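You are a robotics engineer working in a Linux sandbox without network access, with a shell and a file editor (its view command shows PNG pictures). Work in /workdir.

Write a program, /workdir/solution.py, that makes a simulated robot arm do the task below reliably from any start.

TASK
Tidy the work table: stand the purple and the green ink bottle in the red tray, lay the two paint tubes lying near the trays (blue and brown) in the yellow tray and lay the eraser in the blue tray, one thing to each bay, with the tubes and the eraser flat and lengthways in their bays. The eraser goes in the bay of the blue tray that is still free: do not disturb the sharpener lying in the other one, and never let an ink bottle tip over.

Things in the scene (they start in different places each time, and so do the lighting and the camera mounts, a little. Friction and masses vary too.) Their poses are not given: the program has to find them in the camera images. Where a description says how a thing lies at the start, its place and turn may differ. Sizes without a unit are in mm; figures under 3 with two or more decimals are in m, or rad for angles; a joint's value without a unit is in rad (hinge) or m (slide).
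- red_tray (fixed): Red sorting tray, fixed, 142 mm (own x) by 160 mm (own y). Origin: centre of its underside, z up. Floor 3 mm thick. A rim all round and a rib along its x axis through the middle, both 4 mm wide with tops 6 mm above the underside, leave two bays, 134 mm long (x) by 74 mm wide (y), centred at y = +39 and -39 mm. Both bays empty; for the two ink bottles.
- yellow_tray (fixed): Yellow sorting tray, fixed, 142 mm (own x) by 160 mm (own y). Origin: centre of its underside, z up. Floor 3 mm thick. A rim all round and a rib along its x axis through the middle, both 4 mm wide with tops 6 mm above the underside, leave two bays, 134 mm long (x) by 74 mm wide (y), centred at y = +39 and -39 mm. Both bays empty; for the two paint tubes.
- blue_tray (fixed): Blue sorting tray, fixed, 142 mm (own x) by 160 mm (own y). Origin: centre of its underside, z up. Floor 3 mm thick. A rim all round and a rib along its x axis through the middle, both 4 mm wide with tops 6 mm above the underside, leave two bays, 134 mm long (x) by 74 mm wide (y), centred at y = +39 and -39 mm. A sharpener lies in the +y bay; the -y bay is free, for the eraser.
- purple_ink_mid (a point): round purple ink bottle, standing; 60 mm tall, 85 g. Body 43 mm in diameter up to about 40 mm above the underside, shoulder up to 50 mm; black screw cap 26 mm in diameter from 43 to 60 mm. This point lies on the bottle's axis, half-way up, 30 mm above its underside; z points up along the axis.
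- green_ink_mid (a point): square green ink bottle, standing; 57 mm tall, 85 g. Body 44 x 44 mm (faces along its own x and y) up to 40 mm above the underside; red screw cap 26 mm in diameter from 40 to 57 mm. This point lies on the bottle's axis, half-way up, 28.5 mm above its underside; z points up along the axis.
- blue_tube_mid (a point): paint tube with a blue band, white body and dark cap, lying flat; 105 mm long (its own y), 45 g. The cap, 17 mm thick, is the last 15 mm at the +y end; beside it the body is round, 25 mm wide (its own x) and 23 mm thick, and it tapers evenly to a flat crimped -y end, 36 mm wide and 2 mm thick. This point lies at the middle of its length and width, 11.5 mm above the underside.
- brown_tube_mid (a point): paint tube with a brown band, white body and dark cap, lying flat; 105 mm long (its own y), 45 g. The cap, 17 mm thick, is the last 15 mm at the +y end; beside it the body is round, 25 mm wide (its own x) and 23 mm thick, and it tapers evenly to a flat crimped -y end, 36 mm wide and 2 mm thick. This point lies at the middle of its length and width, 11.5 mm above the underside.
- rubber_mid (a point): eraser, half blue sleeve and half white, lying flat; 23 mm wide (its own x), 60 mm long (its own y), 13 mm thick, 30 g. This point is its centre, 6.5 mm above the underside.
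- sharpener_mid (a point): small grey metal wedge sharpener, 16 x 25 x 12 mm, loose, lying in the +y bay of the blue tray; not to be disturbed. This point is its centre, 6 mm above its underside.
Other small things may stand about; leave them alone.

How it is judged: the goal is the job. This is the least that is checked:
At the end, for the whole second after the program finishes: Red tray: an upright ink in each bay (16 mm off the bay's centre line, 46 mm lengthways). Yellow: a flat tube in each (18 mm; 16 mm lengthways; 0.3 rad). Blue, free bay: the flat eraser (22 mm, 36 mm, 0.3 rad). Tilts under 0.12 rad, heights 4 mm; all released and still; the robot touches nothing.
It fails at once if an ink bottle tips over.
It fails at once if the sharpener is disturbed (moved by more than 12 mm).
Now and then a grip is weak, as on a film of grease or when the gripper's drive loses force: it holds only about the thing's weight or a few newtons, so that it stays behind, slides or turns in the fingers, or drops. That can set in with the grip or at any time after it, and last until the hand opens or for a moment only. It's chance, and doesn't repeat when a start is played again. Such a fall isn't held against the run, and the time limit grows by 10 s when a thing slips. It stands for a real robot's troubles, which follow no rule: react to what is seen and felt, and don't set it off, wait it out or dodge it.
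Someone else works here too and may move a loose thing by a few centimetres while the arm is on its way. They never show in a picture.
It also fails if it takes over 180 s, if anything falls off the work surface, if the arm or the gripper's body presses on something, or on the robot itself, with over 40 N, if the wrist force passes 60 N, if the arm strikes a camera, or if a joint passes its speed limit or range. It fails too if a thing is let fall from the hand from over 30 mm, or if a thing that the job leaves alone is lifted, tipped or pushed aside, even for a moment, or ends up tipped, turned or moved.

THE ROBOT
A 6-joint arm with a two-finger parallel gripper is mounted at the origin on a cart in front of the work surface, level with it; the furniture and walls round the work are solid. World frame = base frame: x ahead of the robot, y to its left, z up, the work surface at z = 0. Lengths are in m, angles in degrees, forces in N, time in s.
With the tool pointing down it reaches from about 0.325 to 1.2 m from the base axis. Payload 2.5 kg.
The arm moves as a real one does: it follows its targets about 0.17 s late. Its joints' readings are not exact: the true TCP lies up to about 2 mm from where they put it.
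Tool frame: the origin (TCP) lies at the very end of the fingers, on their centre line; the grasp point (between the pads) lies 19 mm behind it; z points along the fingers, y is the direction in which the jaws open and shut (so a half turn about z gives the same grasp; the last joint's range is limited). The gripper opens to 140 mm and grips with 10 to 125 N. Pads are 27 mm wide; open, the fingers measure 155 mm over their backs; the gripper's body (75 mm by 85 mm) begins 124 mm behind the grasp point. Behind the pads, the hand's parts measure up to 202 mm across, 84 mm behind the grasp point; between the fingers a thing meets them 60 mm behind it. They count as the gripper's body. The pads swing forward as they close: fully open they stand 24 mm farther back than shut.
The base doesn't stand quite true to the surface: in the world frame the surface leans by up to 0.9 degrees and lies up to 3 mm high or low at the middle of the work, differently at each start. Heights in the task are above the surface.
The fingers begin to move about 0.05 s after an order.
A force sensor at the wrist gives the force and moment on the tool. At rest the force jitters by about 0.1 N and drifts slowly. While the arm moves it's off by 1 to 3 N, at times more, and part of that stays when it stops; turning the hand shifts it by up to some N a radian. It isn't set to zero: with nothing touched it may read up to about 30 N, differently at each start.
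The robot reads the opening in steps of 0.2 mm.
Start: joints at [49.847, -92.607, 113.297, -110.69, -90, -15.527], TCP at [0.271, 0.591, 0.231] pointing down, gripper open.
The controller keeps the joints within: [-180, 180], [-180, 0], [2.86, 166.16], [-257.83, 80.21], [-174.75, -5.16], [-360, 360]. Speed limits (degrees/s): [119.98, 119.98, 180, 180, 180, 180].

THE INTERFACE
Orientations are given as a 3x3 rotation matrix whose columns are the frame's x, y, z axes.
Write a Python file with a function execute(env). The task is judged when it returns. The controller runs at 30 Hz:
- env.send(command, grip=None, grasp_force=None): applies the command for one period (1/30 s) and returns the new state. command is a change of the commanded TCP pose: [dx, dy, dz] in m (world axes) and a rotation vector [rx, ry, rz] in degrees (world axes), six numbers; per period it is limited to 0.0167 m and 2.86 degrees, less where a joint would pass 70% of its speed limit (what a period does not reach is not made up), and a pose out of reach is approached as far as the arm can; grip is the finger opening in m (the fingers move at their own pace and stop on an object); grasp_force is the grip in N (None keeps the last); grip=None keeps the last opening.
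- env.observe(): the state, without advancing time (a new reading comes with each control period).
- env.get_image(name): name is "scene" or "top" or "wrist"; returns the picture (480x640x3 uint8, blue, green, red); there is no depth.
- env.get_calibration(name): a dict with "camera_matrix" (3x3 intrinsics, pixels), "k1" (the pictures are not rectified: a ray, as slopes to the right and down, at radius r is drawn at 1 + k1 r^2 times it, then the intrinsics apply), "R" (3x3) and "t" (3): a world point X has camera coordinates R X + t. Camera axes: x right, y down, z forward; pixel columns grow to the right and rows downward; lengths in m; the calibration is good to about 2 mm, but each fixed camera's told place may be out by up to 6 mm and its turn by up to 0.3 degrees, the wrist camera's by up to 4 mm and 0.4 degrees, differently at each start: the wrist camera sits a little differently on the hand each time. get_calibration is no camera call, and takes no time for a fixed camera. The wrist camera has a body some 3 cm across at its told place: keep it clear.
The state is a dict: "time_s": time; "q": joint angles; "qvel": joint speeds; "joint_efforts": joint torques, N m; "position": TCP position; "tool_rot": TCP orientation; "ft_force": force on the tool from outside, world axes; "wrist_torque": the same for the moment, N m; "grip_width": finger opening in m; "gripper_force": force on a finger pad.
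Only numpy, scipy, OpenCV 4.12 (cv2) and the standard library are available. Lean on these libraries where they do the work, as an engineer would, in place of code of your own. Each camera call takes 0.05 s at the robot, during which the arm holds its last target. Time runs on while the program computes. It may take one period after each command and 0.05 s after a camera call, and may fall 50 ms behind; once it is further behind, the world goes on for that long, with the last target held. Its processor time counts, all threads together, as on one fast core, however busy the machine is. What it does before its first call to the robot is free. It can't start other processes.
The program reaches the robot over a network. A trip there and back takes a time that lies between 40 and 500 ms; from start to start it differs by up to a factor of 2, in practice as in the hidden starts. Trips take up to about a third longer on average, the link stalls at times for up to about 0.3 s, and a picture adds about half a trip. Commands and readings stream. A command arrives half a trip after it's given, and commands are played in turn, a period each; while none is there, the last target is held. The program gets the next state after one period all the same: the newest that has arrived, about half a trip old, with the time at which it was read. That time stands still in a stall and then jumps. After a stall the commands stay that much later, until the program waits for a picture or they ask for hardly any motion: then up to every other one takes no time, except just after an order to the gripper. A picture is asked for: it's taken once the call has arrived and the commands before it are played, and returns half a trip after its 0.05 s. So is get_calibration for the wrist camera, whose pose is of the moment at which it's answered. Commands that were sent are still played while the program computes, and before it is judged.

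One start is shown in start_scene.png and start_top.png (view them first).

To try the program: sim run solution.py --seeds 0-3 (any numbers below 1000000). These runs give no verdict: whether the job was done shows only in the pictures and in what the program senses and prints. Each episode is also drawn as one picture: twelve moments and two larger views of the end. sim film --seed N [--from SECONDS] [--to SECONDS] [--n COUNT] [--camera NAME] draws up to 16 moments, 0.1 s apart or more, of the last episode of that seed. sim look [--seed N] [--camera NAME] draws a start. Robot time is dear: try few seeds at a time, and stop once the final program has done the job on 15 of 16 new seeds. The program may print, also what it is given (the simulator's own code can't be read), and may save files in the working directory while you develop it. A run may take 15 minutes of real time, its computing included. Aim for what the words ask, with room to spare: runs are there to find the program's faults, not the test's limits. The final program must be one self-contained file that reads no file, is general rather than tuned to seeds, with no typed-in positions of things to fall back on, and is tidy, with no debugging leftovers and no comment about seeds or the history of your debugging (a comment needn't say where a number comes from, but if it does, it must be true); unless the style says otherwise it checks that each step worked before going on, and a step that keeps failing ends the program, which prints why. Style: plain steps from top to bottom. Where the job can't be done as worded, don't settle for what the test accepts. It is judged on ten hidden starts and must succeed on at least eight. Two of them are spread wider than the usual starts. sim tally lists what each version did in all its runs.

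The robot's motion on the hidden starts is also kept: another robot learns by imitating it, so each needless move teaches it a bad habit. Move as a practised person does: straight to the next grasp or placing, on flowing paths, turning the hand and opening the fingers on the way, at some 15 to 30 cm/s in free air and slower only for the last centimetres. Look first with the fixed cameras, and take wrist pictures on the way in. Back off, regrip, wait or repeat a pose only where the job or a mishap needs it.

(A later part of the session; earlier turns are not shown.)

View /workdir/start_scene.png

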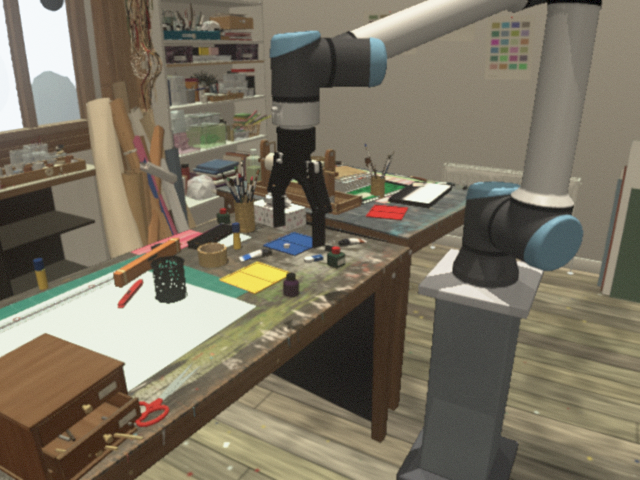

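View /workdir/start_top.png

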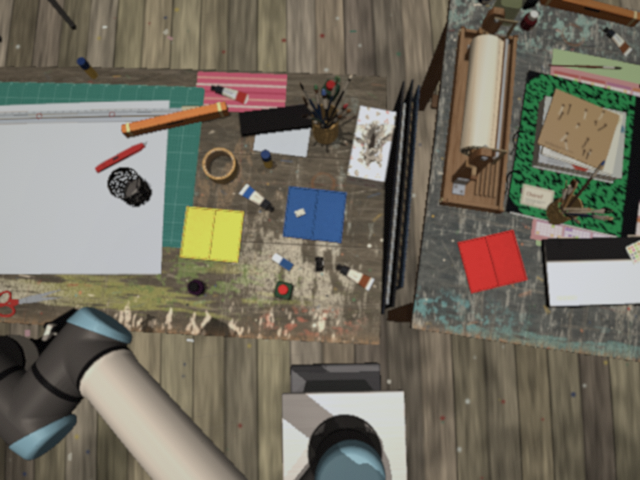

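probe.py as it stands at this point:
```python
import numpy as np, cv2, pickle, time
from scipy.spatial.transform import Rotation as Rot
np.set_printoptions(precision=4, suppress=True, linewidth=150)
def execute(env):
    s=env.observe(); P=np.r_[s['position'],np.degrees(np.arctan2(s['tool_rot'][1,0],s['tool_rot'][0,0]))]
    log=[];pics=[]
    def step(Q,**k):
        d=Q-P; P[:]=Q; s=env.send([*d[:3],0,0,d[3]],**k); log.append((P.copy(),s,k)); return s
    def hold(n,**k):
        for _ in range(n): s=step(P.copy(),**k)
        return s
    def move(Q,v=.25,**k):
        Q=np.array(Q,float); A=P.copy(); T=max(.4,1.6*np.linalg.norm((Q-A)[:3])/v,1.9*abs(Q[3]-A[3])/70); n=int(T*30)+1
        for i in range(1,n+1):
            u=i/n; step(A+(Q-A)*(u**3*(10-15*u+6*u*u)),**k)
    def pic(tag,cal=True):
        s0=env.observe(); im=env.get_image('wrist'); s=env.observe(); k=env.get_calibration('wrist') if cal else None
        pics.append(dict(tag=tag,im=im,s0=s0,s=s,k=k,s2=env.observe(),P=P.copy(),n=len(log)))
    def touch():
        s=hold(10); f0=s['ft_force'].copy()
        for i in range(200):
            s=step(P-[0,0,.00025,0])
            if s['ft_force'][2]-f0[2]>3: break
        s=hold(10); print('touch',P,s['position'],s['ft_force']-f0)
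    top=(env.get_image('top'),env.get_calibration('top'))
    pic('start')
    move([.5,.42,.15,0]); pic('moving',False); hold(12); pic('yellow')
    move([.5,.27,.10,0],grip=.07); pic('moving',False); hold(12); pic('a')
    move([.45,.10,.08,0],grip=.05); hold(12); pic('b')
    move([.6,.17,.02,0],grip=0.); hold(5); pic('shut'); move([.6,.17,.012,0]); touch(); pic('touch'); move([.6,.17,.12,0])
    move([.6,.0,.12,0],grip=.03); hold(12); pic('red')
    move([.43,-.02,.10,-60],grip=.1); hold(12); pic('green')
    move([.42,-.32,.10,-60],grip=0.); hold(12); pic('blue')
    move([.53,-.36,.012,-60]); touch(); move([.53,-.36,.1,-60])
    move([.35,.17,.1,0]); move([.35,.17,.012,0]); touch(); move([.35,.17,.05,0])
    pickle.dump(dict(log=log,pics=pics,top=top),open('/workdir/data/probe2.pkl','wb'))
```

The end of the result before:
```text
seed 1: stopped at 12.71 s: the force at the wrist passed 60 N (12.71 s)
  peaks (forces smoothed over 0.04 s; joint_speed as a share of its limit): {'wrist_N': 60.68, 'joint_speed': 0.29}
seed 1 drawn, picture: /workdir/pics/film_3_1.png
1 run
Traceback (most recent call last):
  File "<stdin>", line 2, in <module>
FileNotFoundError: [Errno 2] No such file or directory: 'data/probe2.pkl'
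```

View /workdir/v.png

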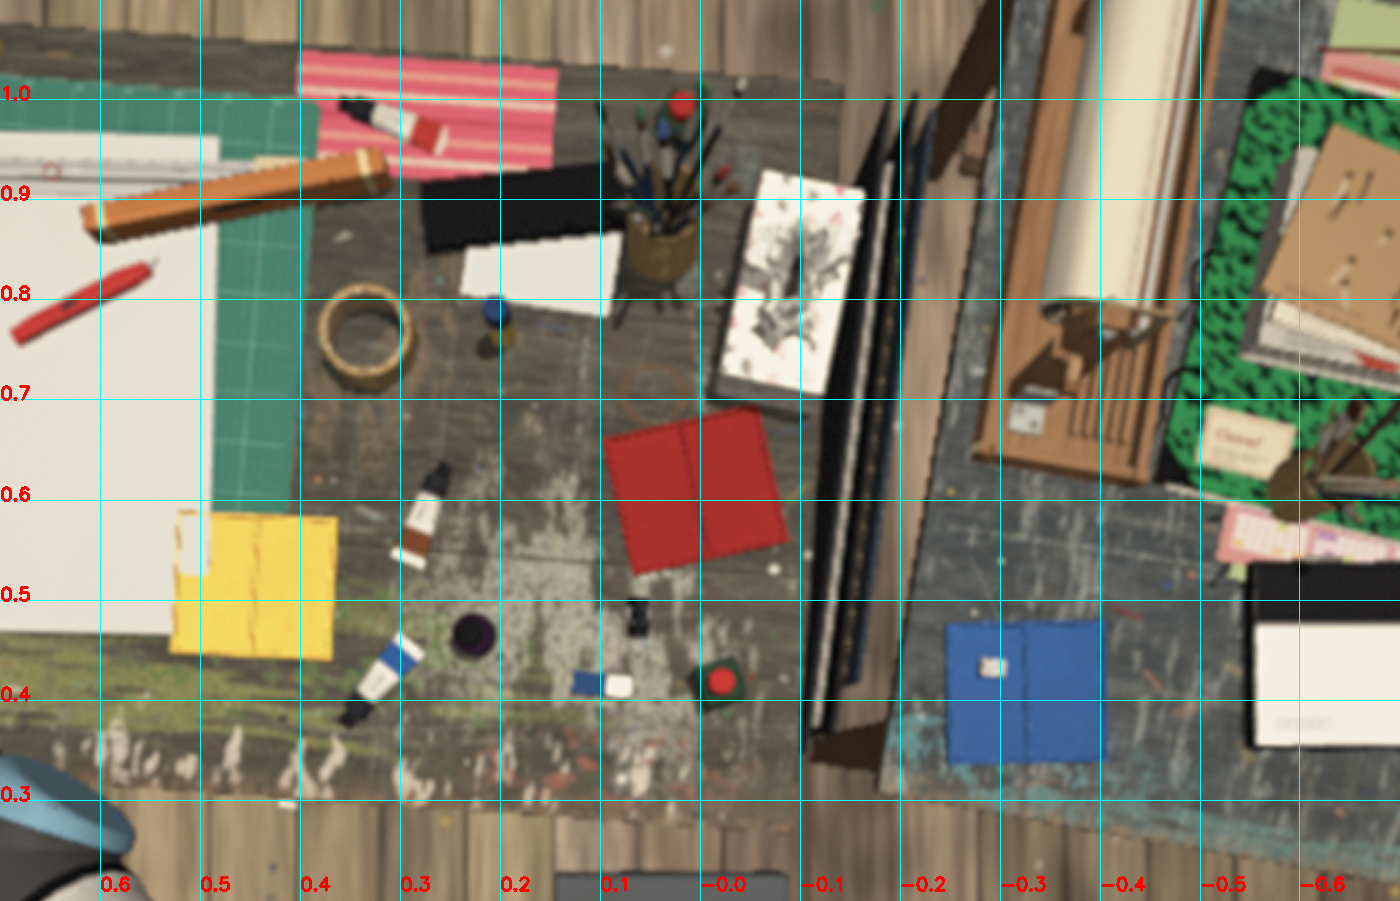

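```bash
cd /workdir; python3 - <<'E'
s=open('probe.py').read()
s=s.replace("""        for i in range(200):
            s=step(P-[0,0,.00025,0])
            if s['ft_force'][2]-f0[2]>3: break
        s=hold(10); print('touch',P,s['position'],s['ft_force']-f0)""","""        for i in range(400):
            s=step(P-[0,0,.00007,0])
            if s['ft_force'][2]-f0[2]>2: break
        print('touch',P,s['position'],s['ft_force']-f0); step(P+[0,0,.002,0])
        print([round(hold(1)['ft_force'][2]-f0[2],1) for _ in range(14)]); save()
    def save(): pickle.dump(dict(log=log,pics=pics,top=top),open('/workdir/data/probe2.pkl','wb'))""")
s=s.replace("[.6,.17,.012,0]","[.6,.17,.008,0]").replace("[.35,.17,.012,0]","[.35,.17,.009,0]")
open('probe.py','w').write(s)
E
sim run probe.py --seeds 1; python3 - <<'E'
import pickle,cv2,numpy as np
d=pickle.load(open('data/probe2.pkl','rb'))
ims=[p['im'] for p in d['pics'] if p['tag']!='moving']
print([p['tag'] for p in d['pics']])
cv2.imwrite('v.png',np.vstack([np.hstack(ims[3*i:3*i+3]) for i in range(3)]))
E
```

View /workdir/v.png

```text
seed 1: ran (44.11 s)
  peaks (forces smoothed over 0.04 s; joint_speed as a share of its limit): {'wrist_N': 40.56, 'joint_speed': 0.31}
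  printed:
    touch [ 0.6     0.17   -0.0026  0.    ] [ 0.6     0.17   -0.0019] [-1.1797  0.0726  2.7858]
    [np.float64(7.3), np.float64(9.5), np.float64(11.7), np.float64(13.8), np.float64(15.5), np.float64(9.2), np.float64(-0.2), np.float64(-0.1), np.float64(0.0), np.float64(-0.1), np.float64(-0.1), np.float64(-0.1), np.float64(0.2), np.float64(0.0)]
    touch [  0.53    -0.36    -0.0014 -60.    ] [ 0.53   -0.3601 -0.0006] [-1.3471  1.0737  3.4291]
    [np.float64(8.1), np.float64(9.8), np.float64(12.4), np.float64(14.5), np.float64(16.8), np.float64(9.1), np.float64(-0.1), np.float64(0.2), np.float64(0.3), np.float64(0.3), np.float64(0.4), np.float64(0.2), np.float64(0.3), np.float64(0.2)]
    touch [0.35   0.17   0.0005 0.    ] [0.35   0.17   0.0014] [-1.036  -0.0323  2.5522]
    [np.float64(10.9), np.float64(13.7), np.float64(18.6), np.float64(22.8), np.float64(27.0), np.float64(32.3), np.float64(35.6), np.float64(39.8), np.float64(28.6), np.float64(6.3), np.float64(0.7), np.float64(0.9), np.float64(0.8), np.float64(0.8)]
seed 1 drawn, picture: /workdir/pics/film_4_1.png
1 run
['start', 'moving', 'yellow', 'moving', 'a', 'b', 'shut', 'touch', 'red', 'green', 'blue']
```

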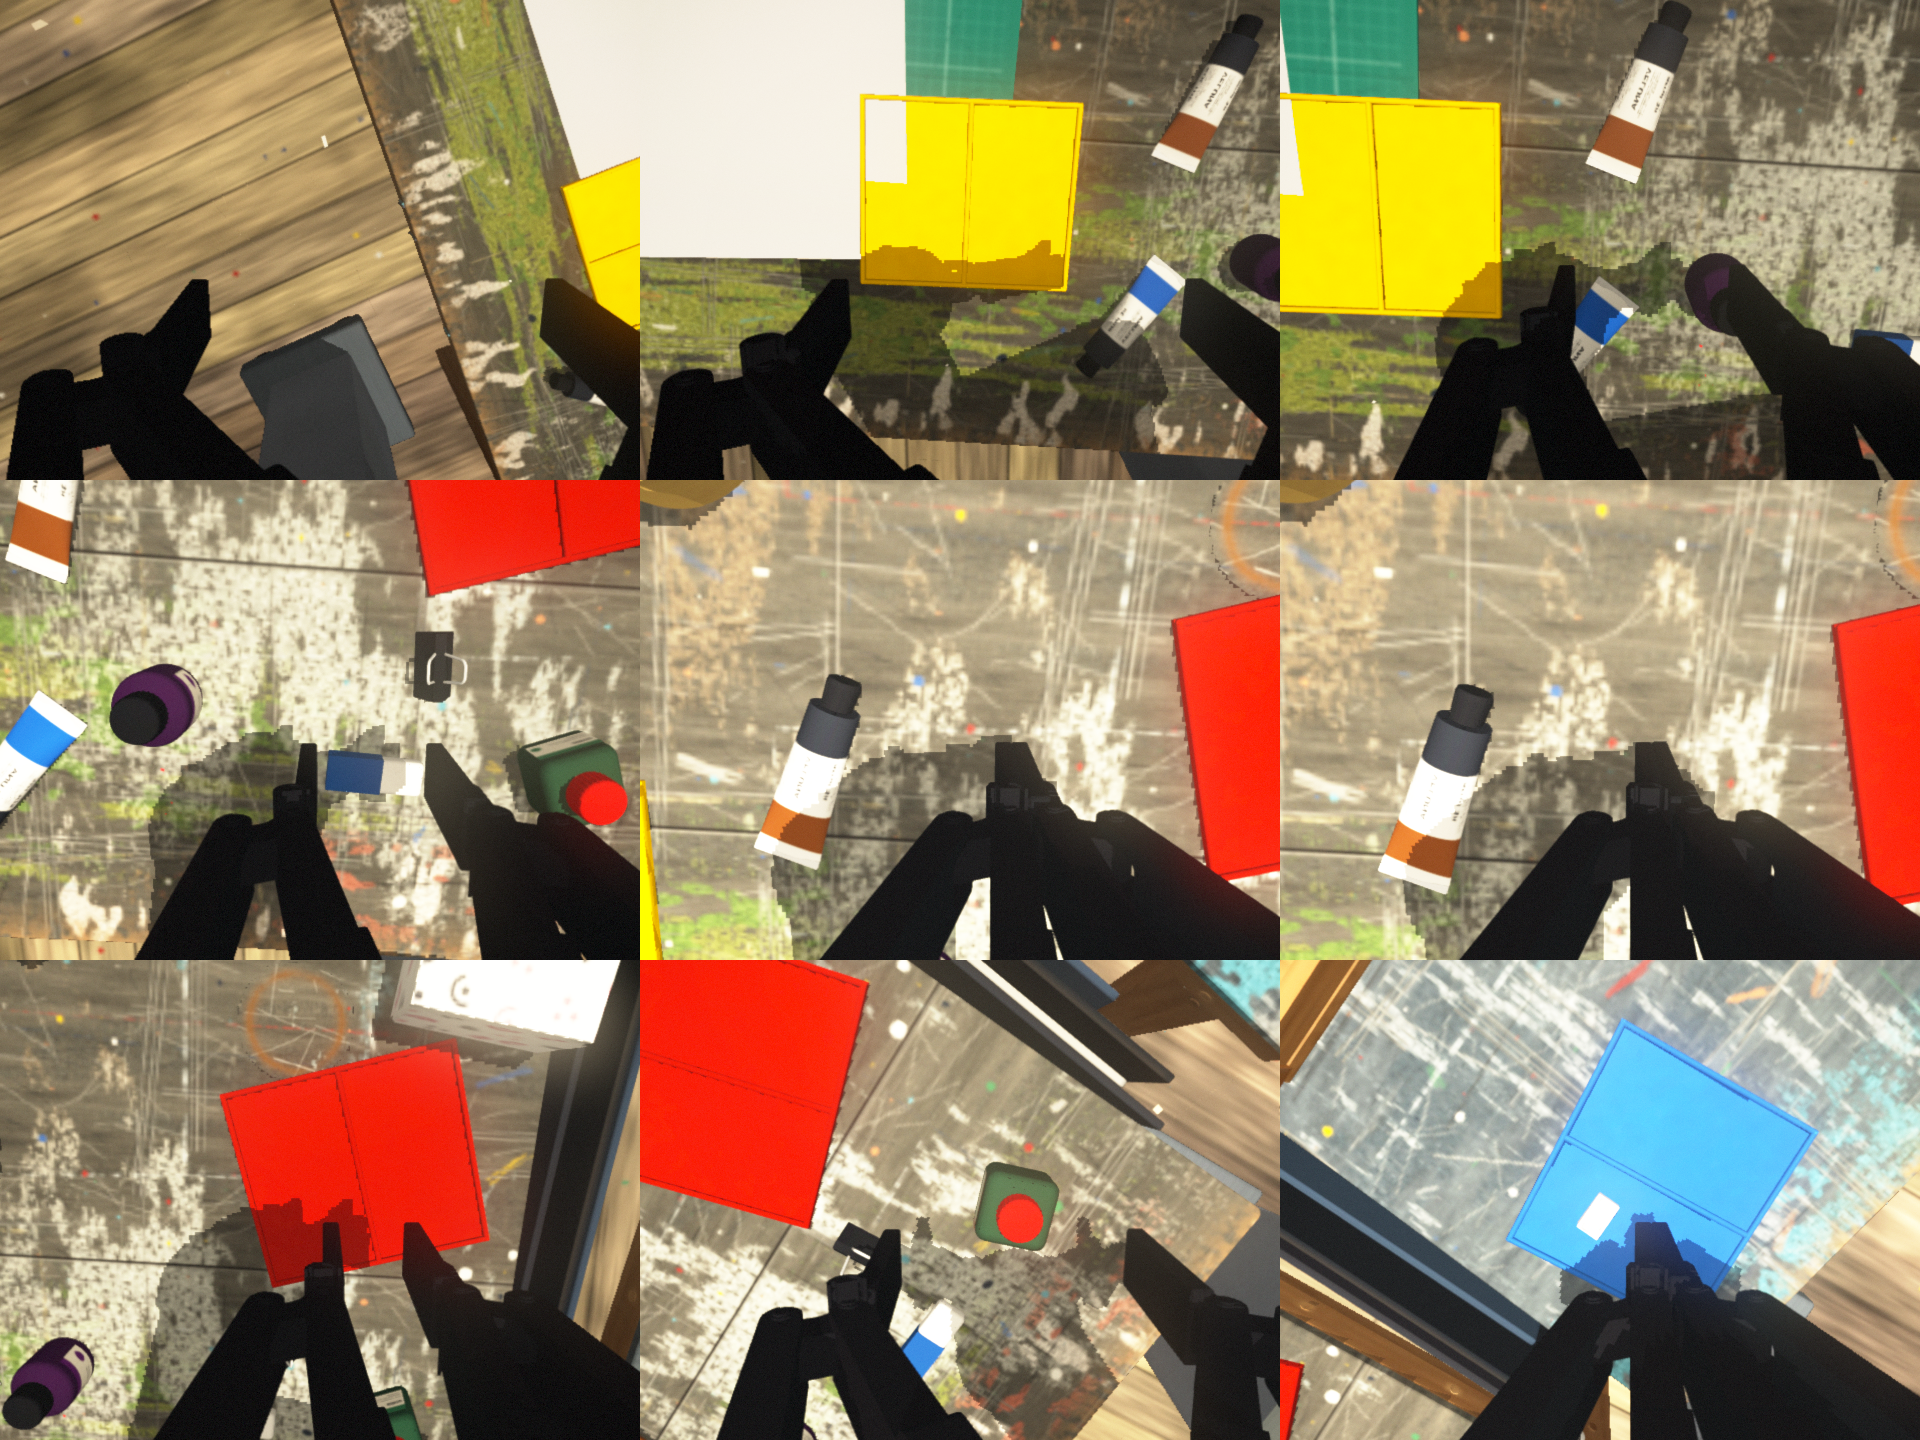

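```bash
cd /workdir; python3 - <<'E'
import pickle,cv2,numpy as np
np.set_printoptions(precision=4, suppress=True, linewidth=170)
from scipy.spatial.transform import Rotation as Rot
d=pickle.load(open('data/probe2.pkl','rb'))
for p in d['pics']:
    print(p['tag'],p['n'],p['P'],'s0',p['s0']['time_s'],p['s0']['position'],'s',p['s']['time_s'],p['s']['position'],p['s2']['time_s'],p['s']['grip_width'])
    if p['k']:
        k=p['k'];s=p['s']; C=-k['R'].T@k['t']; print('    ',s['tool_rot'].T@(C-s['position']),Rot.from_matrix(s['tool_rot'].T@k['R'].T).as_rotvec())
for i,(P,s,k) in enumerate(d['log'][:200]):
    if i%2==0: print(i,P,round(s['time_s'],3),s['position'],round(s['grip_width'],4),k,s['ft_force'])
ims=[p['im'] for p in d['pics']]
cv2.imwrite('v.png',np.vstack([np.hstack([cv2.resize(m[240:400,120:620],None,fx=2,fy=2,interpolation=cv2.INTER_NEAREST) for m in r]) for r in ([ims[0],ims[1]],[ims[3],ims[4]],[ims[5],ims[8]],[ims[9],ims[10]])]))
E
```

View /workdir/v.png

```text
start 0 [ 0.2709  0.5909  0.2312 65.374 ] s0 0.2083 [0.2709 0.5909 0.2312] s 0.475 [0.2708 0.5909 0.2312] 0.625 0.13991900000000002
     [ 0.0802 -0.0246 -0.2229] [-0.188  -0.1875  1.5623]
moving 58 [0.5  0.42 0.15 0.  ] s0 2.5583 [0.4905 0.4272 0.1534] s 2.8417 [0.4994 0.4204 0.1501] 2.8417 0.13991900000000002
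yellow 70 [0.5  0.42 0.15 0.  ] s0 3.2417 [0.5  0.42 0.15] s 3.5167 [0.5  0.42 0.15] 3.6667 0.13991900000000002
     [ 0.0801 -0.0246 -0.2228] [-0.1881 -0.1876  1.5622]
moving 101 [0.5  0.27 0.1  0.  ] s0 4.7 [0.5004 0.2988 0.1096] s 4.9667 [0.5    0.2723 0.1008] 4.9667 0.070074
a 113 [0.5  0.27 0.1  0.  ] s0 5.375 [0.5  0.27 0.1 ] s 5.6583 [0.5  0.27 0.1 ] 5.8167 0.070074
     [ 0.0801 -0.0246 -0.2228] [-0.188  -0.1875  1.5622]
b 160 [0.45 0.1  0.08 0.  ] s0 7.3833 [0.4501 0.1004 0.0801] s 7.675 [0.45 0.1  0.08] 7.8167 0.049922
     [ 0.0802 -0.0246 -0.2228] [-0.188  -0.1875  1.5622]
shut 199 [0.6  0.17 0.02 0.  ] s0 9.1167 [0.5943 0.1672 0.0224] s 9.4 [0.5998 0.1699 0.0201] 9.55 0.0
     [ 0.0803 -0.0247 -0.2228] [-0.1879 -0.1875  1.5622]
touch 389 [ 0.6     0.17   -0.0006  0.    ] s0 15.8833 [ 0.6     0.17   -0.0007] s 16.1667 [ 0.6     0.17   -0.0006] 16.3167 0.0
     [ 0.0801 -0.0246 -0.2228] [-0.188  -0.1876  1.5622]
red 458 [0.6  0.   0.12 0.  ] s0 18.6167 [0.6    0.0004 0.12  ] s 18.9 [ 0.6  -0.    0.12] 19.05 0.029999
     [ 0.0802 -0.0246 -0.2228] [-0.188  -0.1875  1.5622]
green 519 [  0.43  -0.02   0.1  -60.  ] s0 21.0833 [ 0.4302 -0.02    0.1001] s 21.375 [ 0.43 -0.02  0.1 ] 21.525 0.10007300000000001
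     [ 0.0802 -0.0246 -0.2228] [-0.188  -0.1876  1.5623]
blue 589 [  0.42  -0.32   0.1  -60.  ] s0 23.8583 [ 0.42   -0.3198  0.1   ] s 24.1333 [ 0.42 -0.32  0.1 ] 24.2833 0.0
     [ 0.0802 -0.0246 -0.2228] [-0.188  -0.1875  1.5622]
0 [ 0.2709  0.5909  0.2312 65.3707] 0.667 [0.2709 0.5909 0.2312] 0.1399 {} [ 1.0796 -7.1171 -3.2784]
2 [ 0.2711  0.5907  0.2311 65.2904] 0.725 [0.2708 0.5909 0.2312] 0.1399 {} [ 1.1474 -7.2044 -3.4386]
4 [ 0.2721  0.5899  0.2308 65.0075] 0.792 [0.2709 0.5909 0.2312] 0.1399 {} [ 1.1376 -7.0874 -3.2918]
6 [ 0.2742  0.5884  0.23   64.4228] 0.858 [0.2708 0.5909 0.2312] 0.1399 {} [ 1.0999 -7.1597 -3.2766]
8 [ 0.2775  0.5859  0.2288 63.4647] 0.925 [0.2709 0.5909 0.2313] 0.1399 {} [ 1.016  -7.0556 -3.3104]
10 [ 0.2824  0.5823  0.2271 62.0868] 0.992 [0.2711 0.5907 0.2311] 0.1399 {} [ 0.9827 -7.0881 -3.2375]
12 [ 0.2888  0.5775  0.2249 60.2658] 1.058 [0.2718 0.5902 0.2309] 0.1399 {} [ 0.4847 -7.2072 -2.9222]
14 [ 0.2967  0.5716  0.222  57.9988] 1.125 [0.2733 0.5891 0.2304] 0.1399 {} [ 0.5246 -6.8311 -3.3636]
16 [ 0.3062  0.5646  0.2187 55.3014] 1.192 [0.2759 0.5872 0.2295] 0.1399 {} [ 0.346  -6.7453 -3.4877]
18 [ 0.317   0.5565  0.2148 52.2053] 1.258 [0.2797 0.5844 0.2281] 0.1399 {} [ 0.5908 -6.1657 -3.2891]
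20 [ 0.3291  0.5475  0.2106 48.7559] 1.333 [0.2857 0.5799 0.2261] 0.1399 {} [ 1.2152 -6.6878 -2.5266]
22 [ 0.3422  0.5377  0.2059 45.0101] 1.383 [0.2908 0.5762 0.2243] 0.1399 {} [ 1.3626 -6.2004 -2.477 ]
24 [ 0.3562  0.5273  0.201  41.0339] 1.458 [0.2999 0.5695 0.2211] 0.1399 {} [ 1.2187 -5.6092 -3.991 ]
26 [ 0.3707  0.5165  0.1958 36.9004] 1.525 [0.3096 0.5623 0.2176] 0.1399 {} [ 0.4916 -6.8209 -2.632 ]
28 [ 0.3854  0.5054  0.1906 32.687 ] 1.592 [0.3206 0.5542 0.2137] 0.1399 {} [-0.7056 -5.1764 -4.111 ]
30 [ 0.4002  0.4944  0.1854 28.4736] 1.658 [0.3328 0.5452 0.2094] 0.1399 {} [-0.3115 -5.2643 -3.8495]
32 [ 0.4147  0.4836  0.1802 24.3401] 1.725 [0.3459 0.5355 0.2047] 0.1399 {} [-0.9361 -7.3373 -3.3007]
34 [ 0.4286  0.4732  0.1753 20.3639] 1.792 [0.3598 0.5253 0.1999] 0.1399 {} [-1.0587 -6.0482 -2.446 ]
36 [ 0.4418  0.4634  0.1706 16.6181] 1.858 [0.3741 0.5146 0.1948] 0.1399 {} [ 0.3013 -6.4199 -0.0507]
38 [ 0.4538  0.4544  0.1664 13.1687] 1.933 [0.3904 0.5025 0.189 ] 0.1399 {} [ 1.9214 -6.5154 -3.6463]
40 [ 0.4647  0.4463  0.1625 10.0726] 1.992 [0.403  0.493  0.1845] 0.1399 {} [ 0.021  -7.1922 -3.578 ]
42 [0.4741 0.4393 0.1592 7.3752] 2.058 [0.4172 0.4825 0.1795] 0.1399 {} [-0.8113 -7.0456 -3.0498]
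44 [0.4821 0.4334 0.1563 5.1082] 2.125 [0.4307 0.4723 0.1747] 0.1399 {} [-0.2672 -5.771  -3.2291]
46 [0.4885 0.4286 0.1541 3.2872] 2.192 [0.4434 0.4628 0.1701] 0.1399 {} [ 1.7101 -5.7852 -4.2391]
48 [0.4933 0.425  0.1524 1.9093] 2.258 [0.455 0.454 0.166] 0.1399 {} [ 1.9499 -6.6434 -3.4499]
50 [0.4967 0.4225 0.1512 0.9512] 2.325 [0.4654 0.4462 0.1623] 0.1399 {} [ 0.875  -7.496  -2.8336]
52 [0.4987 0.421  0.1505 0.3665] 2.4 [0.4754 0.4386 0.1587] 0.1399 {} [ 0.7113 -8.4616 -2.2323]
54 [0.4997 0.4202 0.1501 0.0836] 2.45 [0.4811 0.4343 0.1567] 0.1399 {} [ 0.1596 -8.6433 -3.1222]
56 [0.5    0.42   0.15   0.0033] 2.525 [0.488  0.4291 0.1542] 0.1399 {} [-0.1349 -6.8161 -2.5617]
58 [0.5  0.42 0.15 0.  ] 2.875 [0.4996 0.4203 0.1501] 0.1399 {} [-0.3206 -7.0486 -3.3647]
60 [0.5  0.42 0.15 0.  ] 2.933 [0.4998 0.4201 0.1501] 0.1399 {} [-0.4942 -7.2332 -3.152 ]
62 [0.5  0.42 0.15 0.  ] 3.008 [0.4999 0.42   0.15  ] 0.1399 {} [-0.5043 -7.1528 -3.2807]
64 [0.5  0.42 0.15 0.  ] 3.075 [0.5  0.42 0.15] 0.1399 {} [-0.4449 -7.2056 -3.2313]
66 [0.5  0.42 0.15 0.  ] 3.142 [0.5  0.42 0.15] 0.1399 {} [-0.4031 -7.1788 -3.266 ]
68 [0.5  0.42 0.15 0.  ] 3.208 [0.5  0.42 0.15] 0.1399 {} [-0.2681 -7.1539 -3.4573]
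70 [0.5  0.42 0.15 0.  ] 3.7 [0.5  0.42 0.15] 0.1399 {'grip': 0.07} [-0.4016 -7.1851 -3.2614]
72 [0.5    0.4188 0.1496 0.    ] 3.767 [0.5  0.42 0.15] 0.1399 {'grip': 0.07} [-0.4717 -7.1337 -3.3342]
74 [0.5    0.4151 0.1484 0.    ] 3.833 [0.5  0.42 0.15] 0.1399 {'grip': 0.07} [-0.3974 -7.1511 -3.262 ]
76 [0.5    0.4081 0.146  0.    ] 3.9 [0.5  0.42 0.15] 0.1342 {'grip': 0.07} [-0.463  -7.0458 -3.5556]
78 [0.5    0.3974 0.1425 0.    ] 3.967 [0.5001 0.4198 0.15  ] 0.1177 {'grip': 0.07} [-0.397  -6.917  -3.8768]
80 [0.5    0.3836 0.1379 0.    ] 4.033 [0.5    0.4189 0.1497] 0.101 {'grip': 0.07} [-0.4476 -6.2565 -3.6062]
82 [0.5    0.3673 0.1324 0.    ] 4.1 [0.5001 0.4164 0.1489] 0.0843 {'grip': 0.07} [-0.5656 -6.1271 -3.3078]
84 [0.5    0.3495 0.1265 0.    ] 4.167 [0.5001 0.4113 0.1471] 0.0708 {'grip': 0.07} [-0.5375 -6.0025 -3.0341]
86 [0.5    0.3315 0.1205 0.    ] 4.225 [0.5002 0.4044 0.1449] 0.0701 {'grip': 0.07} [ 0.007  -6.5486 -3.4393]
88 [0.5    0.3143 0.1148 0.    ] 4.3 [0.5003 0.392  0.1408] 0.0701 {'grip': 0.07} [ 0.7373 -6.0733 -3.179 ]
90 [0.5    0.2991 0.1097 0.    ] 4.367 [0.5004 0.3781 0.1362] 0.0701 {'grip': 0.07} [ 0.745  -6.8715 -0.9762]
92 [0.5    0.2868 0.1056 0.    ] 4.433 [0.5005 0.3622 0.1309] 0.0701 {'grip': 0.07} [-0.2367 -7.1157 -2.3801]
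94 [0.5    0.278  0.1027 0.    ] 4.5 [0.5006 0.3452 0.1252] 0.0701 {'grip': 0.07} [-0.3357 -6.3302 -2.4043]
96 [0.5    0.2726 0.1009 0.    ] 4.567 [0.5006 0.3283 0.1195] 0.0701 {'grip': 0.07} [ 0.6739 -7.7797 -2.8508]
98 [0.5    0.2704 0.1001 0.    ] 4.625 [0.5005 0.3144 0.1149] 0.0701 {'grip': 0.07} [ 1.3305 -7.9617 -3.2723]
100 [0.5  0.27 0.1  0.  ] 4.7 [0.5004 0.2988 0.1096] 0.0701 {'grip': 0.07} [ 0.6676 -9.3407 -4.4527]
102 [0.5  0.27 0.1  0.  ] 5.042 [0.5    0.271  0.1003] 0.0701 {} [-0.4952 -7.3472 -3.221 ]
104 [0.5  0.27 0.1  0.  ] 5.108 [0.5    0.2704 0.1002] 0.0701 {} [-0.2267 -7.2616 -3.2198]
106 [0.5  0.27 0.1  0.  ] 5.167 [0.5    0.2702 0.1001] 0.0701 {} [-0.3452 -7.1749 -3.2106]
108 [0.5  0.27 0.1  0.  ] 5.242 [0.5    0.2701 0.1   ] 0.0701 {} [-0.3435 -7.003  -3.2379]
110 [0.5  0.27 0.1  0.  ] 5.308 [0.5  0.27 0.1 ] 0.0701 {} [-0.3161 -7.0515 -3.1549]
112 [0.5  0.27 0.1  0.  ] 5.375 [0.5  0.27 0.1 ] 0.0701 {} [-0.3097 -7.1238 -3.2976]
114 [0.4999 0.2697 0.1    0.    ] 5.883 [0.5  0.27 0.1 ] 0.0701 {'grip': 0.05} [-0.3165 -7.0539 -3.1546]
116 [0.4994 0.2679 0.0998 0.    ] 5.95 [0.5  0.27 0.1 ] 0.0701 {'grip': 0.05} [-0.3219 -7.0325 -3.2278]
118 [0.4981 0.2635 0.0992 0.    ] 6.017 [0.5  0.27 0.1 ] 0.0701 {'grip': 0.05} [-0.2404 -7.0192 -3.2159]
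120 [0.4959 0.256  0.0984 0.    ] 6.083 [0.5    0.2699 0.1   ] 0.0559 {'grip': 0.05} [-0.134  -7.0663 -3.1783]
122 [0.4928 0.2454 0.0971 0.    ] 6.15 [0.4999 0.2696 0.1   ] 0.0502 {'grip': 0.05} [-0.1773 -6.6794 -3.2002]
124 [0.4888 0.2319 0.0955 0.    ] 6.217 [0.4995 0.2683 0.0998] 0.0499 {'grip': 0.05} [-0.262  -6.0736 -2.6765]
126 [0.4841 0.216  0.0937 0.    ] 6.283 [0.4987 0.2652 0.0995] 0.0499 {'grip': 0.05} [ 0.0872 -6.3338 -3.2025]
128 [0.479  0.1986 0.0916 0.    ] 6.35 [0.497  0.2596 0.0988] 0.0499 {'grip': 0.05} [-0.5106 -6.1648 -3.6748]
130 [0.4737 0.1804 0.0895 0.    ] 6.408 [0.495  0.2525 0.098 ] 0.0499 {'grip': 0.05} [ 0.389  -5.3763 -2.3558]
132 [0.4684 0.1625 0.0874 0.    ] 6.483 [0.4915 0.2401 0.0966] 0.0499 {'grip': 0.05} [-0.1727 -6.5256 -3.921 ]
134 [0.4635 0.1458 0.0854 0.    ] 6.55 [0.4876 0.2264 0.0951] 0.0499 {'grip': 0.05} [-0.4996 -5.3269 -2.3344]
136 [0.4591 0.131  0.0836 0.    ] 6.617 [0.4831 0.2107 0.0933] 0.0499 {'grip': 0.05} [-0.4109 -6.0773 -4.1049]
138 [0.4556 0.1189 0.0822 0.    ] 6.683 [0.4782 0.1937 0.0913] 0.0499 {'grip': 0.05} [-1.4861 -8.3497 -3.2289]
140 [0.4529 0.1098 0.0812 0.    ] 6.75 [0.4732 0.1764 0.0893] 0.0499 {'grip': 0.05} [ 0.2906 -7.443  -2.7722]
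142 [0.4512 0.104  0.0805 0.    ] 6.817 [0.4682 0.1595 0.0873] 0.0499 {'grip': 0.05} [-0.529  -7.4656 -5.3306]
144 [0.4503 0.1009 0.0801 0.    ] 6.875 [0.4641 0.1458 0.0856] 0.0499 {'grip': 0.05} [ 0.4493 -7.9918 -3.1975]
146 [0.45 0.1  0.08 0.  ] 6.95 [0.4595 0.1304 0.0838] 0.0499 {'grip': 0.05} [-2.1578 -7.8049 -3.0829]
148 [0.45 0.1  0.08 0.  ] 7.025 [0.4557 0.1183 0.0823] 0.0499 {} [-0.8442 -8.329  -3.2255]
150 [0.45 0.1  0.08 0.  ] 7.083 [0.4537 0.1113 0.0815] 0.0499 {} [-0.6466 -8.0109 -2.9439]
152 [0.45 0.1  0.08 0.  ] 7.15 [0.4519 0.106  0.0807] 0.0499 {} [-0.8384 -7.0378 -3.2711]
154 [0.45 0.1  0.08 0.  ] 7.217 [0.4509 0.1029 0.0804] 0.0499 {} [-0.4431 -7.5965 -3.6555]
156 [0.45 0.1  0.08 0.  ] 7.283 [0.4504 0.1013 0.0802] 0.0499 {} [-0.3276 -7.9214 -3.4683]
158 [0.45 0.1  0.08 0.  ] 7.358 [0.4502 0.1005 0.0801] 0.0499 {} [-0.7124 -7.3857 -3.1009]
160 [0.45 0.1  0.08 0.  ] 7.85 [0.45 0.1  0.08] 0.0499 {'grip': 0.0} [-0.4104 -7.1516 -3.2347]
162 [0.4509 0.1004 0.0796 0.    ] 7.917 [0.45 0.1  0.08] 0.0499 {'grip': 0.0} [-0.4211 -7.1883 -3.2344]
164 [0.4538 0.1018 0.0785 0.    ] 7.983 [0.45 0.1  0.08] 0.0499 {'grip': 0.0} [-0.3902 -7.2652 -3.2242]
166 [0.4594 0.1044 0.0762 0.    ] 8.05 [0.45 0.1  0.08] 0.044 {'grip': 0.0} [-0.4183 -7.0907 -3.3037]
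168 [0.4679 0.1084 0.0728 0.    ] 8.117 [0.4501 0.1001 0.08  ] 0.0277 {'grip': 0.0} [-0.5155 -7.2179 -3.1149]
170 [0.4793 0.1137 0.0683 0.    ] 8.183 [0.4508 0.1004 0.0796] 0.011 {'grip': 0.0} [-0.6648 -7.4012 -3.2004]
172 [0.4931 0.1201 0.0628 0.    ] 8.25 [0.4528 0.1013 0.0789] 0.0002 {'grip': 0.0} [-1.6329 -7.4387 -3.0469]
174 [0.5086 0.1274 0.0566 0.    ] 8.317 [0.4569 0.1032 0.0774] 0.0 {'grip': 0.0} [-1.8271 -7.8233 -2.8638]
176 [0.525 0.135 0.05  0.   ] 8.383 [0.4635 0.1062 0.0749] 0.0 {'grip': 0.0} [-1.6584 -7.9231 -1.9683]
178 [0.5414 0.1426 0.0434 0.    ] 8.45 [0.4726 0.1103 0.0713] 0.0 {'grip': 0.0} [-0.4376 -7.5996 -3.1538]
180 [0.5569 0.1499 0.0372 0.    ] 8.517 [0.4843 0.1156 0.0669] 0.0 {'grip': 0.0} [-1.7777 -7.3685 -2.9732]
182 [0.5707 0.1563 0.0317 0.    ] 8.583 [0.4979 0.1219 0.0616] 0.0 {'grip': 0.0} [-0.699  -6.4788 -3.5306]
184 [0.5821 0.1616 0.0272 0.    ] 8.65 [0.513  0.1287 0.0558] 0.0 {'grip': 0.0} [-1.2425 -7.0074 -3.13  ]
186 [0.5906 0.1656 0.0238 0.    ] 8.717 [0.5286 0.136  0.0496] 0.0 {'grip': 0.0} [-0.4771 -7.5079 -3.862 ]
188 [0.5962 0.1682 0.0215 0.    ] 8.783 [0.5441 0.1432 0.0434] 0.0 {'grip': 0.0} [ 0.8347 -7.4277 -3.9175]
190 [0.5991 0.1696 0.0204 0.    ] 8.85 [0.5585 0.15   0.0375] 0.0 {'grip': 0.0} [ 0.5805 -8.0894 -3.3196]
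192 [0.6  0.17 0.02 0.  ] 8.917 [0.5711 0.156  0.0322] 0.0 {'grip': 0.0} [-0.8386 -6.4753 -4.1217]
194 [0.6  0.17 0.02 0.  ] 8.983 [0.5815 0.1609 0.0279] 0.0 {} [ 0.452  -7.2901 -3.706 ]
196 [0.6  0.17 0.02 0.  ] 9.05 [0.5891 0.1647 0.0246] 0.0 {} [ 1.3538 -6.8875 -4.1739]
198 [0.6  0.17 0.02 0.  ] 9.117 [0.5943 0.1672 0.0224] 0.0 {} [ 0.239  -6.8967 -3.3514]
```

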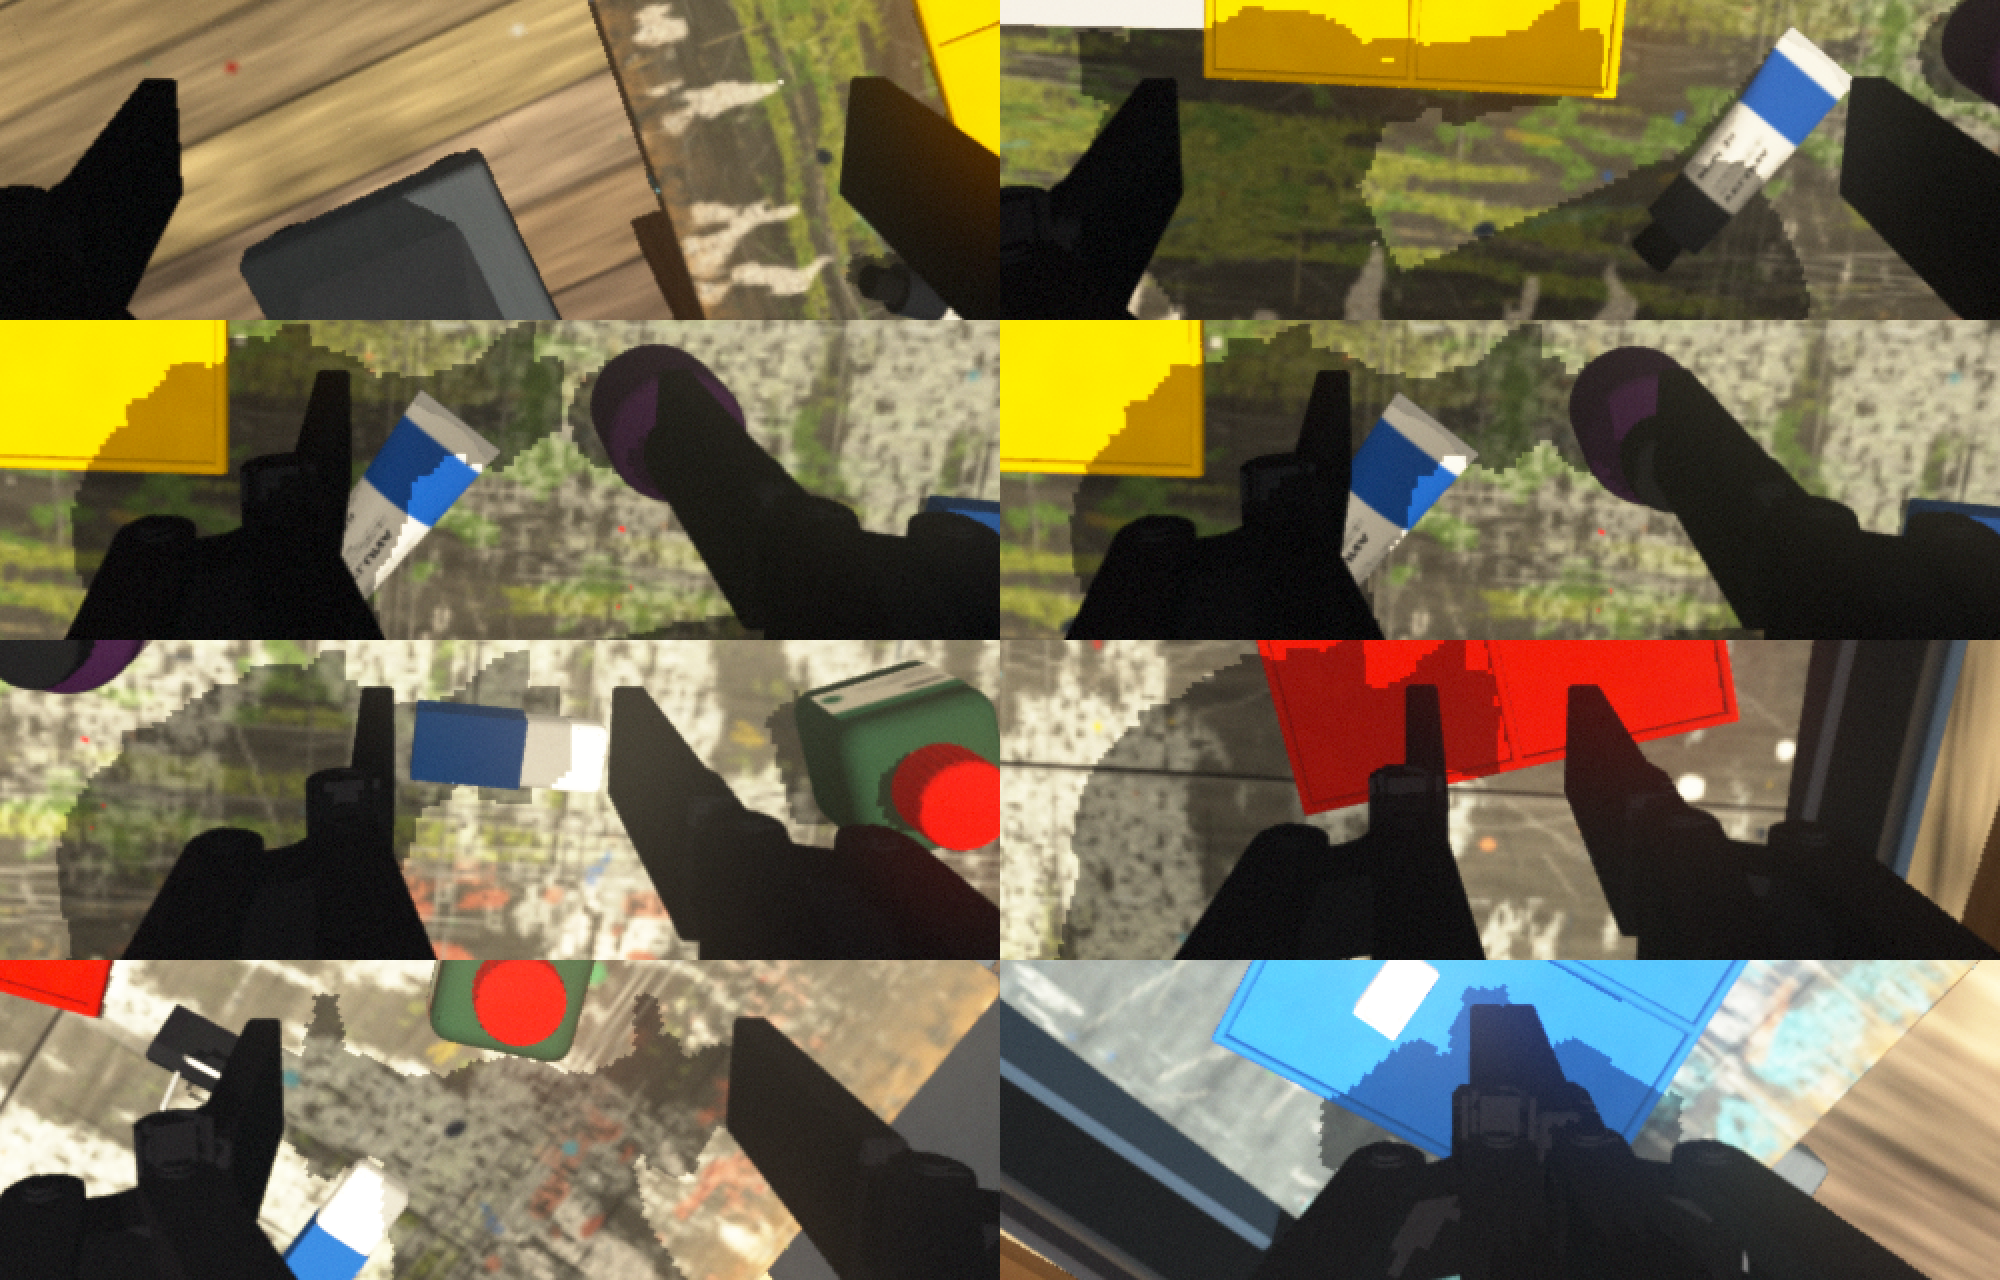

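```bash
cd /workdir; cat > proto.py <<'E'
import pickle,cv2,numpy as np,time,itertools
from scipy.spatial.transform import Rotation as Rot
from scipy.optimize import least_squares
from scipy.ndimage import map_coordinates
np.set_printoptions(precision=4, suppress=True, linewidth=170)
d=pickle.load(open('data/probe2.pkl','rb'))
pics=[p for p in d['pics'] if p['k']]
k=pics[0]['k'];s=pics[0]['s'];K=k['camera_matrix'];k1=k['k1']
C0=s['tool_rot'].T@(-k['R'].T@k['t']-s['position']); R0=s['tool_rot'].T@k['R'].T
def px(c):
    s=c[...,:2]/c[...,2:]; s=s*(1+k1*(s**2).sum(-1,keepdims=True)); return s*K[0,0]+K[:2,2]
def ray(u):
    return np.c_[cv2.undistortPoints(u.reshape(-1,1,2).astype(float),K,np.array([k1,0,0,0]))[:,0],np.ones(len(u))]
def tipz(w): return -0.1*(0.9986-np.sqrt(1-((w/2-.00535)/.1)**2))
def fingers(im,w,off):
    g=cv2.GaussianBlur(im.astype(np.float32).mean(2),(0,0),.6)
    z=tipz(w); P=[];N=[];T=[]
    for sg in(-1,1):
        for x in np.linspace(-.011,.011,12): P.append([x,sg*w/2,z]);N.append([0,-sg,0]);T.append(sg)
        for y in np.linspace(.0015,.006,6): P.append([.0135,sg*(w/2+y),z]);N.append([1,0,0]);T.append(2*sg)
    P=np.array(P);N=np.array(N);T=np.array(T)
    for reach in(16,8,3):
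        u=px((P-C0-off)@R0); n=px((P+N*1e-4-C0-off)@R0)-u; n/=np.linalg.norm(n,axis=1)[:,None]
        t=np.arange(-reach,reach+.01,.25); S=u[:,None]+t[:,None]*n[:,None]
        pr=map_coordinates(g,[S[...,1],S[...,0]],order=1)
        gr=(pr[:,4:]-pr[:,:-4])/(pr[:,4:]+pr[:,:-4]+10 if reach>3 else 1); i=gr.argmax(1); e=u+t[2:-2][i][:,None]*n
        r=least_squares(lambda o:((px((P-C0-o)@R0)-e)*n).sum(1),off,loss='cauchy',f_scale=.5,x_scale=.001); off=r.x
    return off,r.fun
for p in pics:
    w=p['s']['grip_width']
    if w>.02:
        o,f=fingers(p['im'],w,np.zeros(3) if p['tag']=='start' else o0)
        if p['tag']=='start': o0=o
        print(p['tag'],w,o*1000,np.median(abs(f)))
def world(p,m): 
    s=p['s']; return s['position']+s['tool_rot']@(C0+m[:3]), s['tool_rot']@Rot.from_rotvec(m[3:6]).as_matrix()@R0
res=.0008
def ortho(p,m):
    C,R=world(p,m); xs=np.arange(.2,.85,res); ys=np.arange(-.6,.7,res)
    X=np.stack([*np.meshgrid(xs,ys),np.zeros((len(ys),len(xs)))],-1); c=(X-C)@R; u=px(c).astype(np.float32)
    g=np.log(cv2.cvtColor(p['im'],cv2.COLOR_BGR2GRAY).astype(np.float32)+10)
    ok=np.ones((480,640),np.uint8); ok[255:]=0
    o=cv2.remap(g,u,None,cv2.INTER_LINEAR); ok=cv2.remap(ok,u,None,cv2.INTER_NEAREST)*(c[...,2]>.05)
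    h=cv2.GaussianBlur(o,(0,0),1)-cv2.GaussianBlur(o,(0,0),4); h/=np.sqrt(cv2.GaussianBlur(h*h,(0,0),6))+.01
    return np.clip(128+50*h,0,255).astype(np.uint8),cv2.erode(ok,np.ones((21,21))),u
m0=np.r_[o0,0,0,0]
O=[ortho(p,m0) for p in pics]
pairs=[]
for i,j in itertools.combinations(range(len(pics)),2):
    mask=O[i][1]&O[j][1]
    if mask.sum()<3000: continue
    a=cv2.goodFeaturesToTrack(O[i][0],150,.05,10,mask=mask,blockSize=7)
    b,st,er=cv2.calcOpticalFlowPyrLK(O[i][0],O[j][0],a,None,winSize=(21,21),maxLevel=2)
    g=(st[:,0]>0)&(er[:,0]<14)
    if g.sum()<10: continue
    a=a[g,0];b=b[g,0]; A,inl=cv2.estimateAffine2D(a,b,ransacReprojThreshold=.6); inl=inl[:,0]>0
    print(pics[i]['tag'],pics[j]['tag'],len(g),g.sum(),inl.sum(),np.median(b-a,0)*.8)
    if inl.sum()<10: continue
    f=lambda u,q: ray(np.stack([map_coordinates(u[...,c],q.T[::-1],order=1) for c in(0,1)],1))
    pairs.append((i,j,f(O[i][2],a[inl]),f(O[j][2],b[inl])))
tip=np.array([.0,0,-.0237])
def solve(pairs,nuis):
  def mount(x):
    Rm=Rot.from_rotvec(x[3:6]).as_matrix(); return np.r_[tip+Rm@(C0+o0-tip)-C0,x[3:6]]
  def F(x):
    m=mount(x); out=[x[:3]/[.003,.01,.01],x[3:6]/.004,x[6:]/nuis]
    def g(i,r):
        C,R=world(pics[i],m); C=C+x[6+3*i:9+3*i]; D=r@R.T; n=np.array([-x[1],-x[2],1]); t=(x[0]-(C-[.5,.1,0])@n)/(D@n); return (C+D*t[:,None])[:,:2]
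    for i,j,a,b in pairs: out.append((g(i,a)-g(j,b)).ravel()/.0003)
    return np.concatenate(out)
  r=least_squares(F,np.zeros(6+3*len(pics)),x_scale=.001,loss='soft_l1'); x=r.x
  print(nuis,x[:6]*1000,'rms',np.sqrt((r.fun**2).mean())*.3,[round(1000*(x[0]+x[1]*(a-.5)+x[2]*(b-.1)),2) for a,b in((.6,.17),(.53,-.36),(.35,.17))],'truth -1.85 -0.5 1.45')
  return x
for nu in(1e-6,1e-4,3e-4): x=solve(pairs,nu)
print(x[6:].reshape(-1,3)*1000)
for q in pairs: print(pics[q[0]]['tag'],pics[q[1]]['tag'],end=' '); solve([q],2e-4)
E
python3 proto.py
```

```text
start 0.13991900000000002 [0.726  2.6288 0.4535] 0.3143986223709426
yellow 0.13991900000000002 [0.9933 2.6207 0.5828] 0.24570223965643678
a 0.070074 [0.9725 2.542  0.1878] 0.19726400356328905
b 0.049922 [0.5845 2.6974 1.1944] 0.1343017379346346
red 0.029999 [ 3.3378  1.1456 -7.9857] 0.23213942920422018
green 0.10007300000000001 [0.9489 2.5095 0.1914] 0.1681877010882712
start yellow 37 29 4 [ 1.321  -2.8088]
yellow a 150 110 81 [-0.8471 -1.5206]
yellow b 56 39 38 [-2.1111 -2.195 ]
a b 138 117 116 [-1.2677 -1.1255]
a shut 26 17 15 [ 1.5166 -2.085 ]
a touch 15 10 9 [ 0.8528 -2.5819]
a red 44 37 36 [-0.4968 -3.5109]
b green 62 56 49 [-0.5057 -0.9394]
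shut touch 150 142 141 [-0.7426 -0.4508]
shut red 115 102 99 [-1.5456 -2.0796]
touch red 98 85 85 [-0.844  -1.6347]
red green 73 22 4 [-8.1691 -2.3955]
1e-06 [ -1.639  -18.6422  -1.4019  -4.5682   0.3933   5.5211] rms 0.3594143381306126 [np.float64(-3.6), np.float64(-1.55), np.float64(1.06)] truth -1.85 -0.5 1.45
0.0001 [ -1.8132 -14.0587  -0.8985  -5.1589   0.4493   5.5734] rms 0.09997776631931403 [np.float64(-3.28), np.float64(-1.82), np.float64(0.23)] truth -1.85 -0.5 1.45
0.0003 [ -1.9232 -12.4474  -0.7849  -5.1225   1.4945   5.7389] rms 0.07015453454346647 [np.float64(-3.22), np.float64(-1.94), np.float64(-0.11)] truth -1.85 -0.5 1.45
[[ 0.     -0.     -0.    ]
 [ 0.0405  0.0212  0.0143]
 [ 0.0861  0.0072  0.0842]
 [-0.0328 -0.0657 -0.1332]
 [-0.5241 -0.1783  0.2653]
 [ 0.2823  0.1751 -0.0441]
 [-0.1585  0.4524  0.0018]
 [ 0.1119 -0.3001 -0.1236]
 [ 0.      0.      0.    ]]
yellow a 0.0002 [ -2.1239 -13.7204   0.0925  -4.1868   0.2629   4.9061] rms 0.08227446840210835 [np.float64(-3.49), np.float64(-2.58), np.float64(-0.06)] truth -1.85 -0.5 1.45
yellow b 0.0002 [ -2.2826 -12.8509   1.9806  -4.2704   0.328    5.2103] rms 0.08311429089512448 [np.float64(-3.43), np.float64(-3.58), np.float64(-0.22)] truth -1.85 -0.5 1.45
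a b 0.0002 [ -1.7875 -13.1514   0.1766  -4.8589   0.1588   4.5947] rms 0.056343951990072104 [np.float64(-3.09), np.float64(-2.26), np.float64(0.2)] truth -1.85 -0.5 1.45
a shut 0.0002 [-3.8347 -4.6479  0.568  -3.9388  1.582   1.6174] rms 0.084341310439547 [np.float64(-4.26), np.float64(-4.24), np.float64(-3.1)] truth -1.85 -0.5 1.45
a red 0.0002 [ -2.7195 -10.8872   1.8358  -3.3411   2.3701   5.2851] rms 0.07248378117431882 [np.float64(-3.68), np.float64(-3.89), np.float64(-0.96)] truth -1.85 -0.5 1.45
b green 0.0002 [ -0.9348 -10.7093   6.342   -1.7598   1.3777   3.2482] rms 0.08236329468631838 [np.float64(-1.56), np.float64(-4.17), np.float64(1.12)] truth -1.85 -0.5 1.45
shut touch 0.0002 [ 0.2054 -2.2508  1.4755 -1.5146 -1.1135  0.0218] rms 0.08307575819698232 [np.float64(0.08), np.float64(-0.54), np.float64(0.65)] truth -1.85 -0.5 1.45
shut red 0.0002 [-3.4248 -9.3919 -1.1565 -4.663   3.5566  5.9938] rms 0.08183069667524485 [np.float64(-4.44), np.float64(-3.17), np.float64(-2.1)] truth -1.85 -0.5 1.45
touch red 0.0002 [ -2.2734 -11.0657   0.2755  -3.8228   2.5926   2.0792] rms 0.06002701040697337 [np.float64(-3.36), np.float64(-2.73), np.float64(-0.59)] truth -1.85 -0.5 1.45
```

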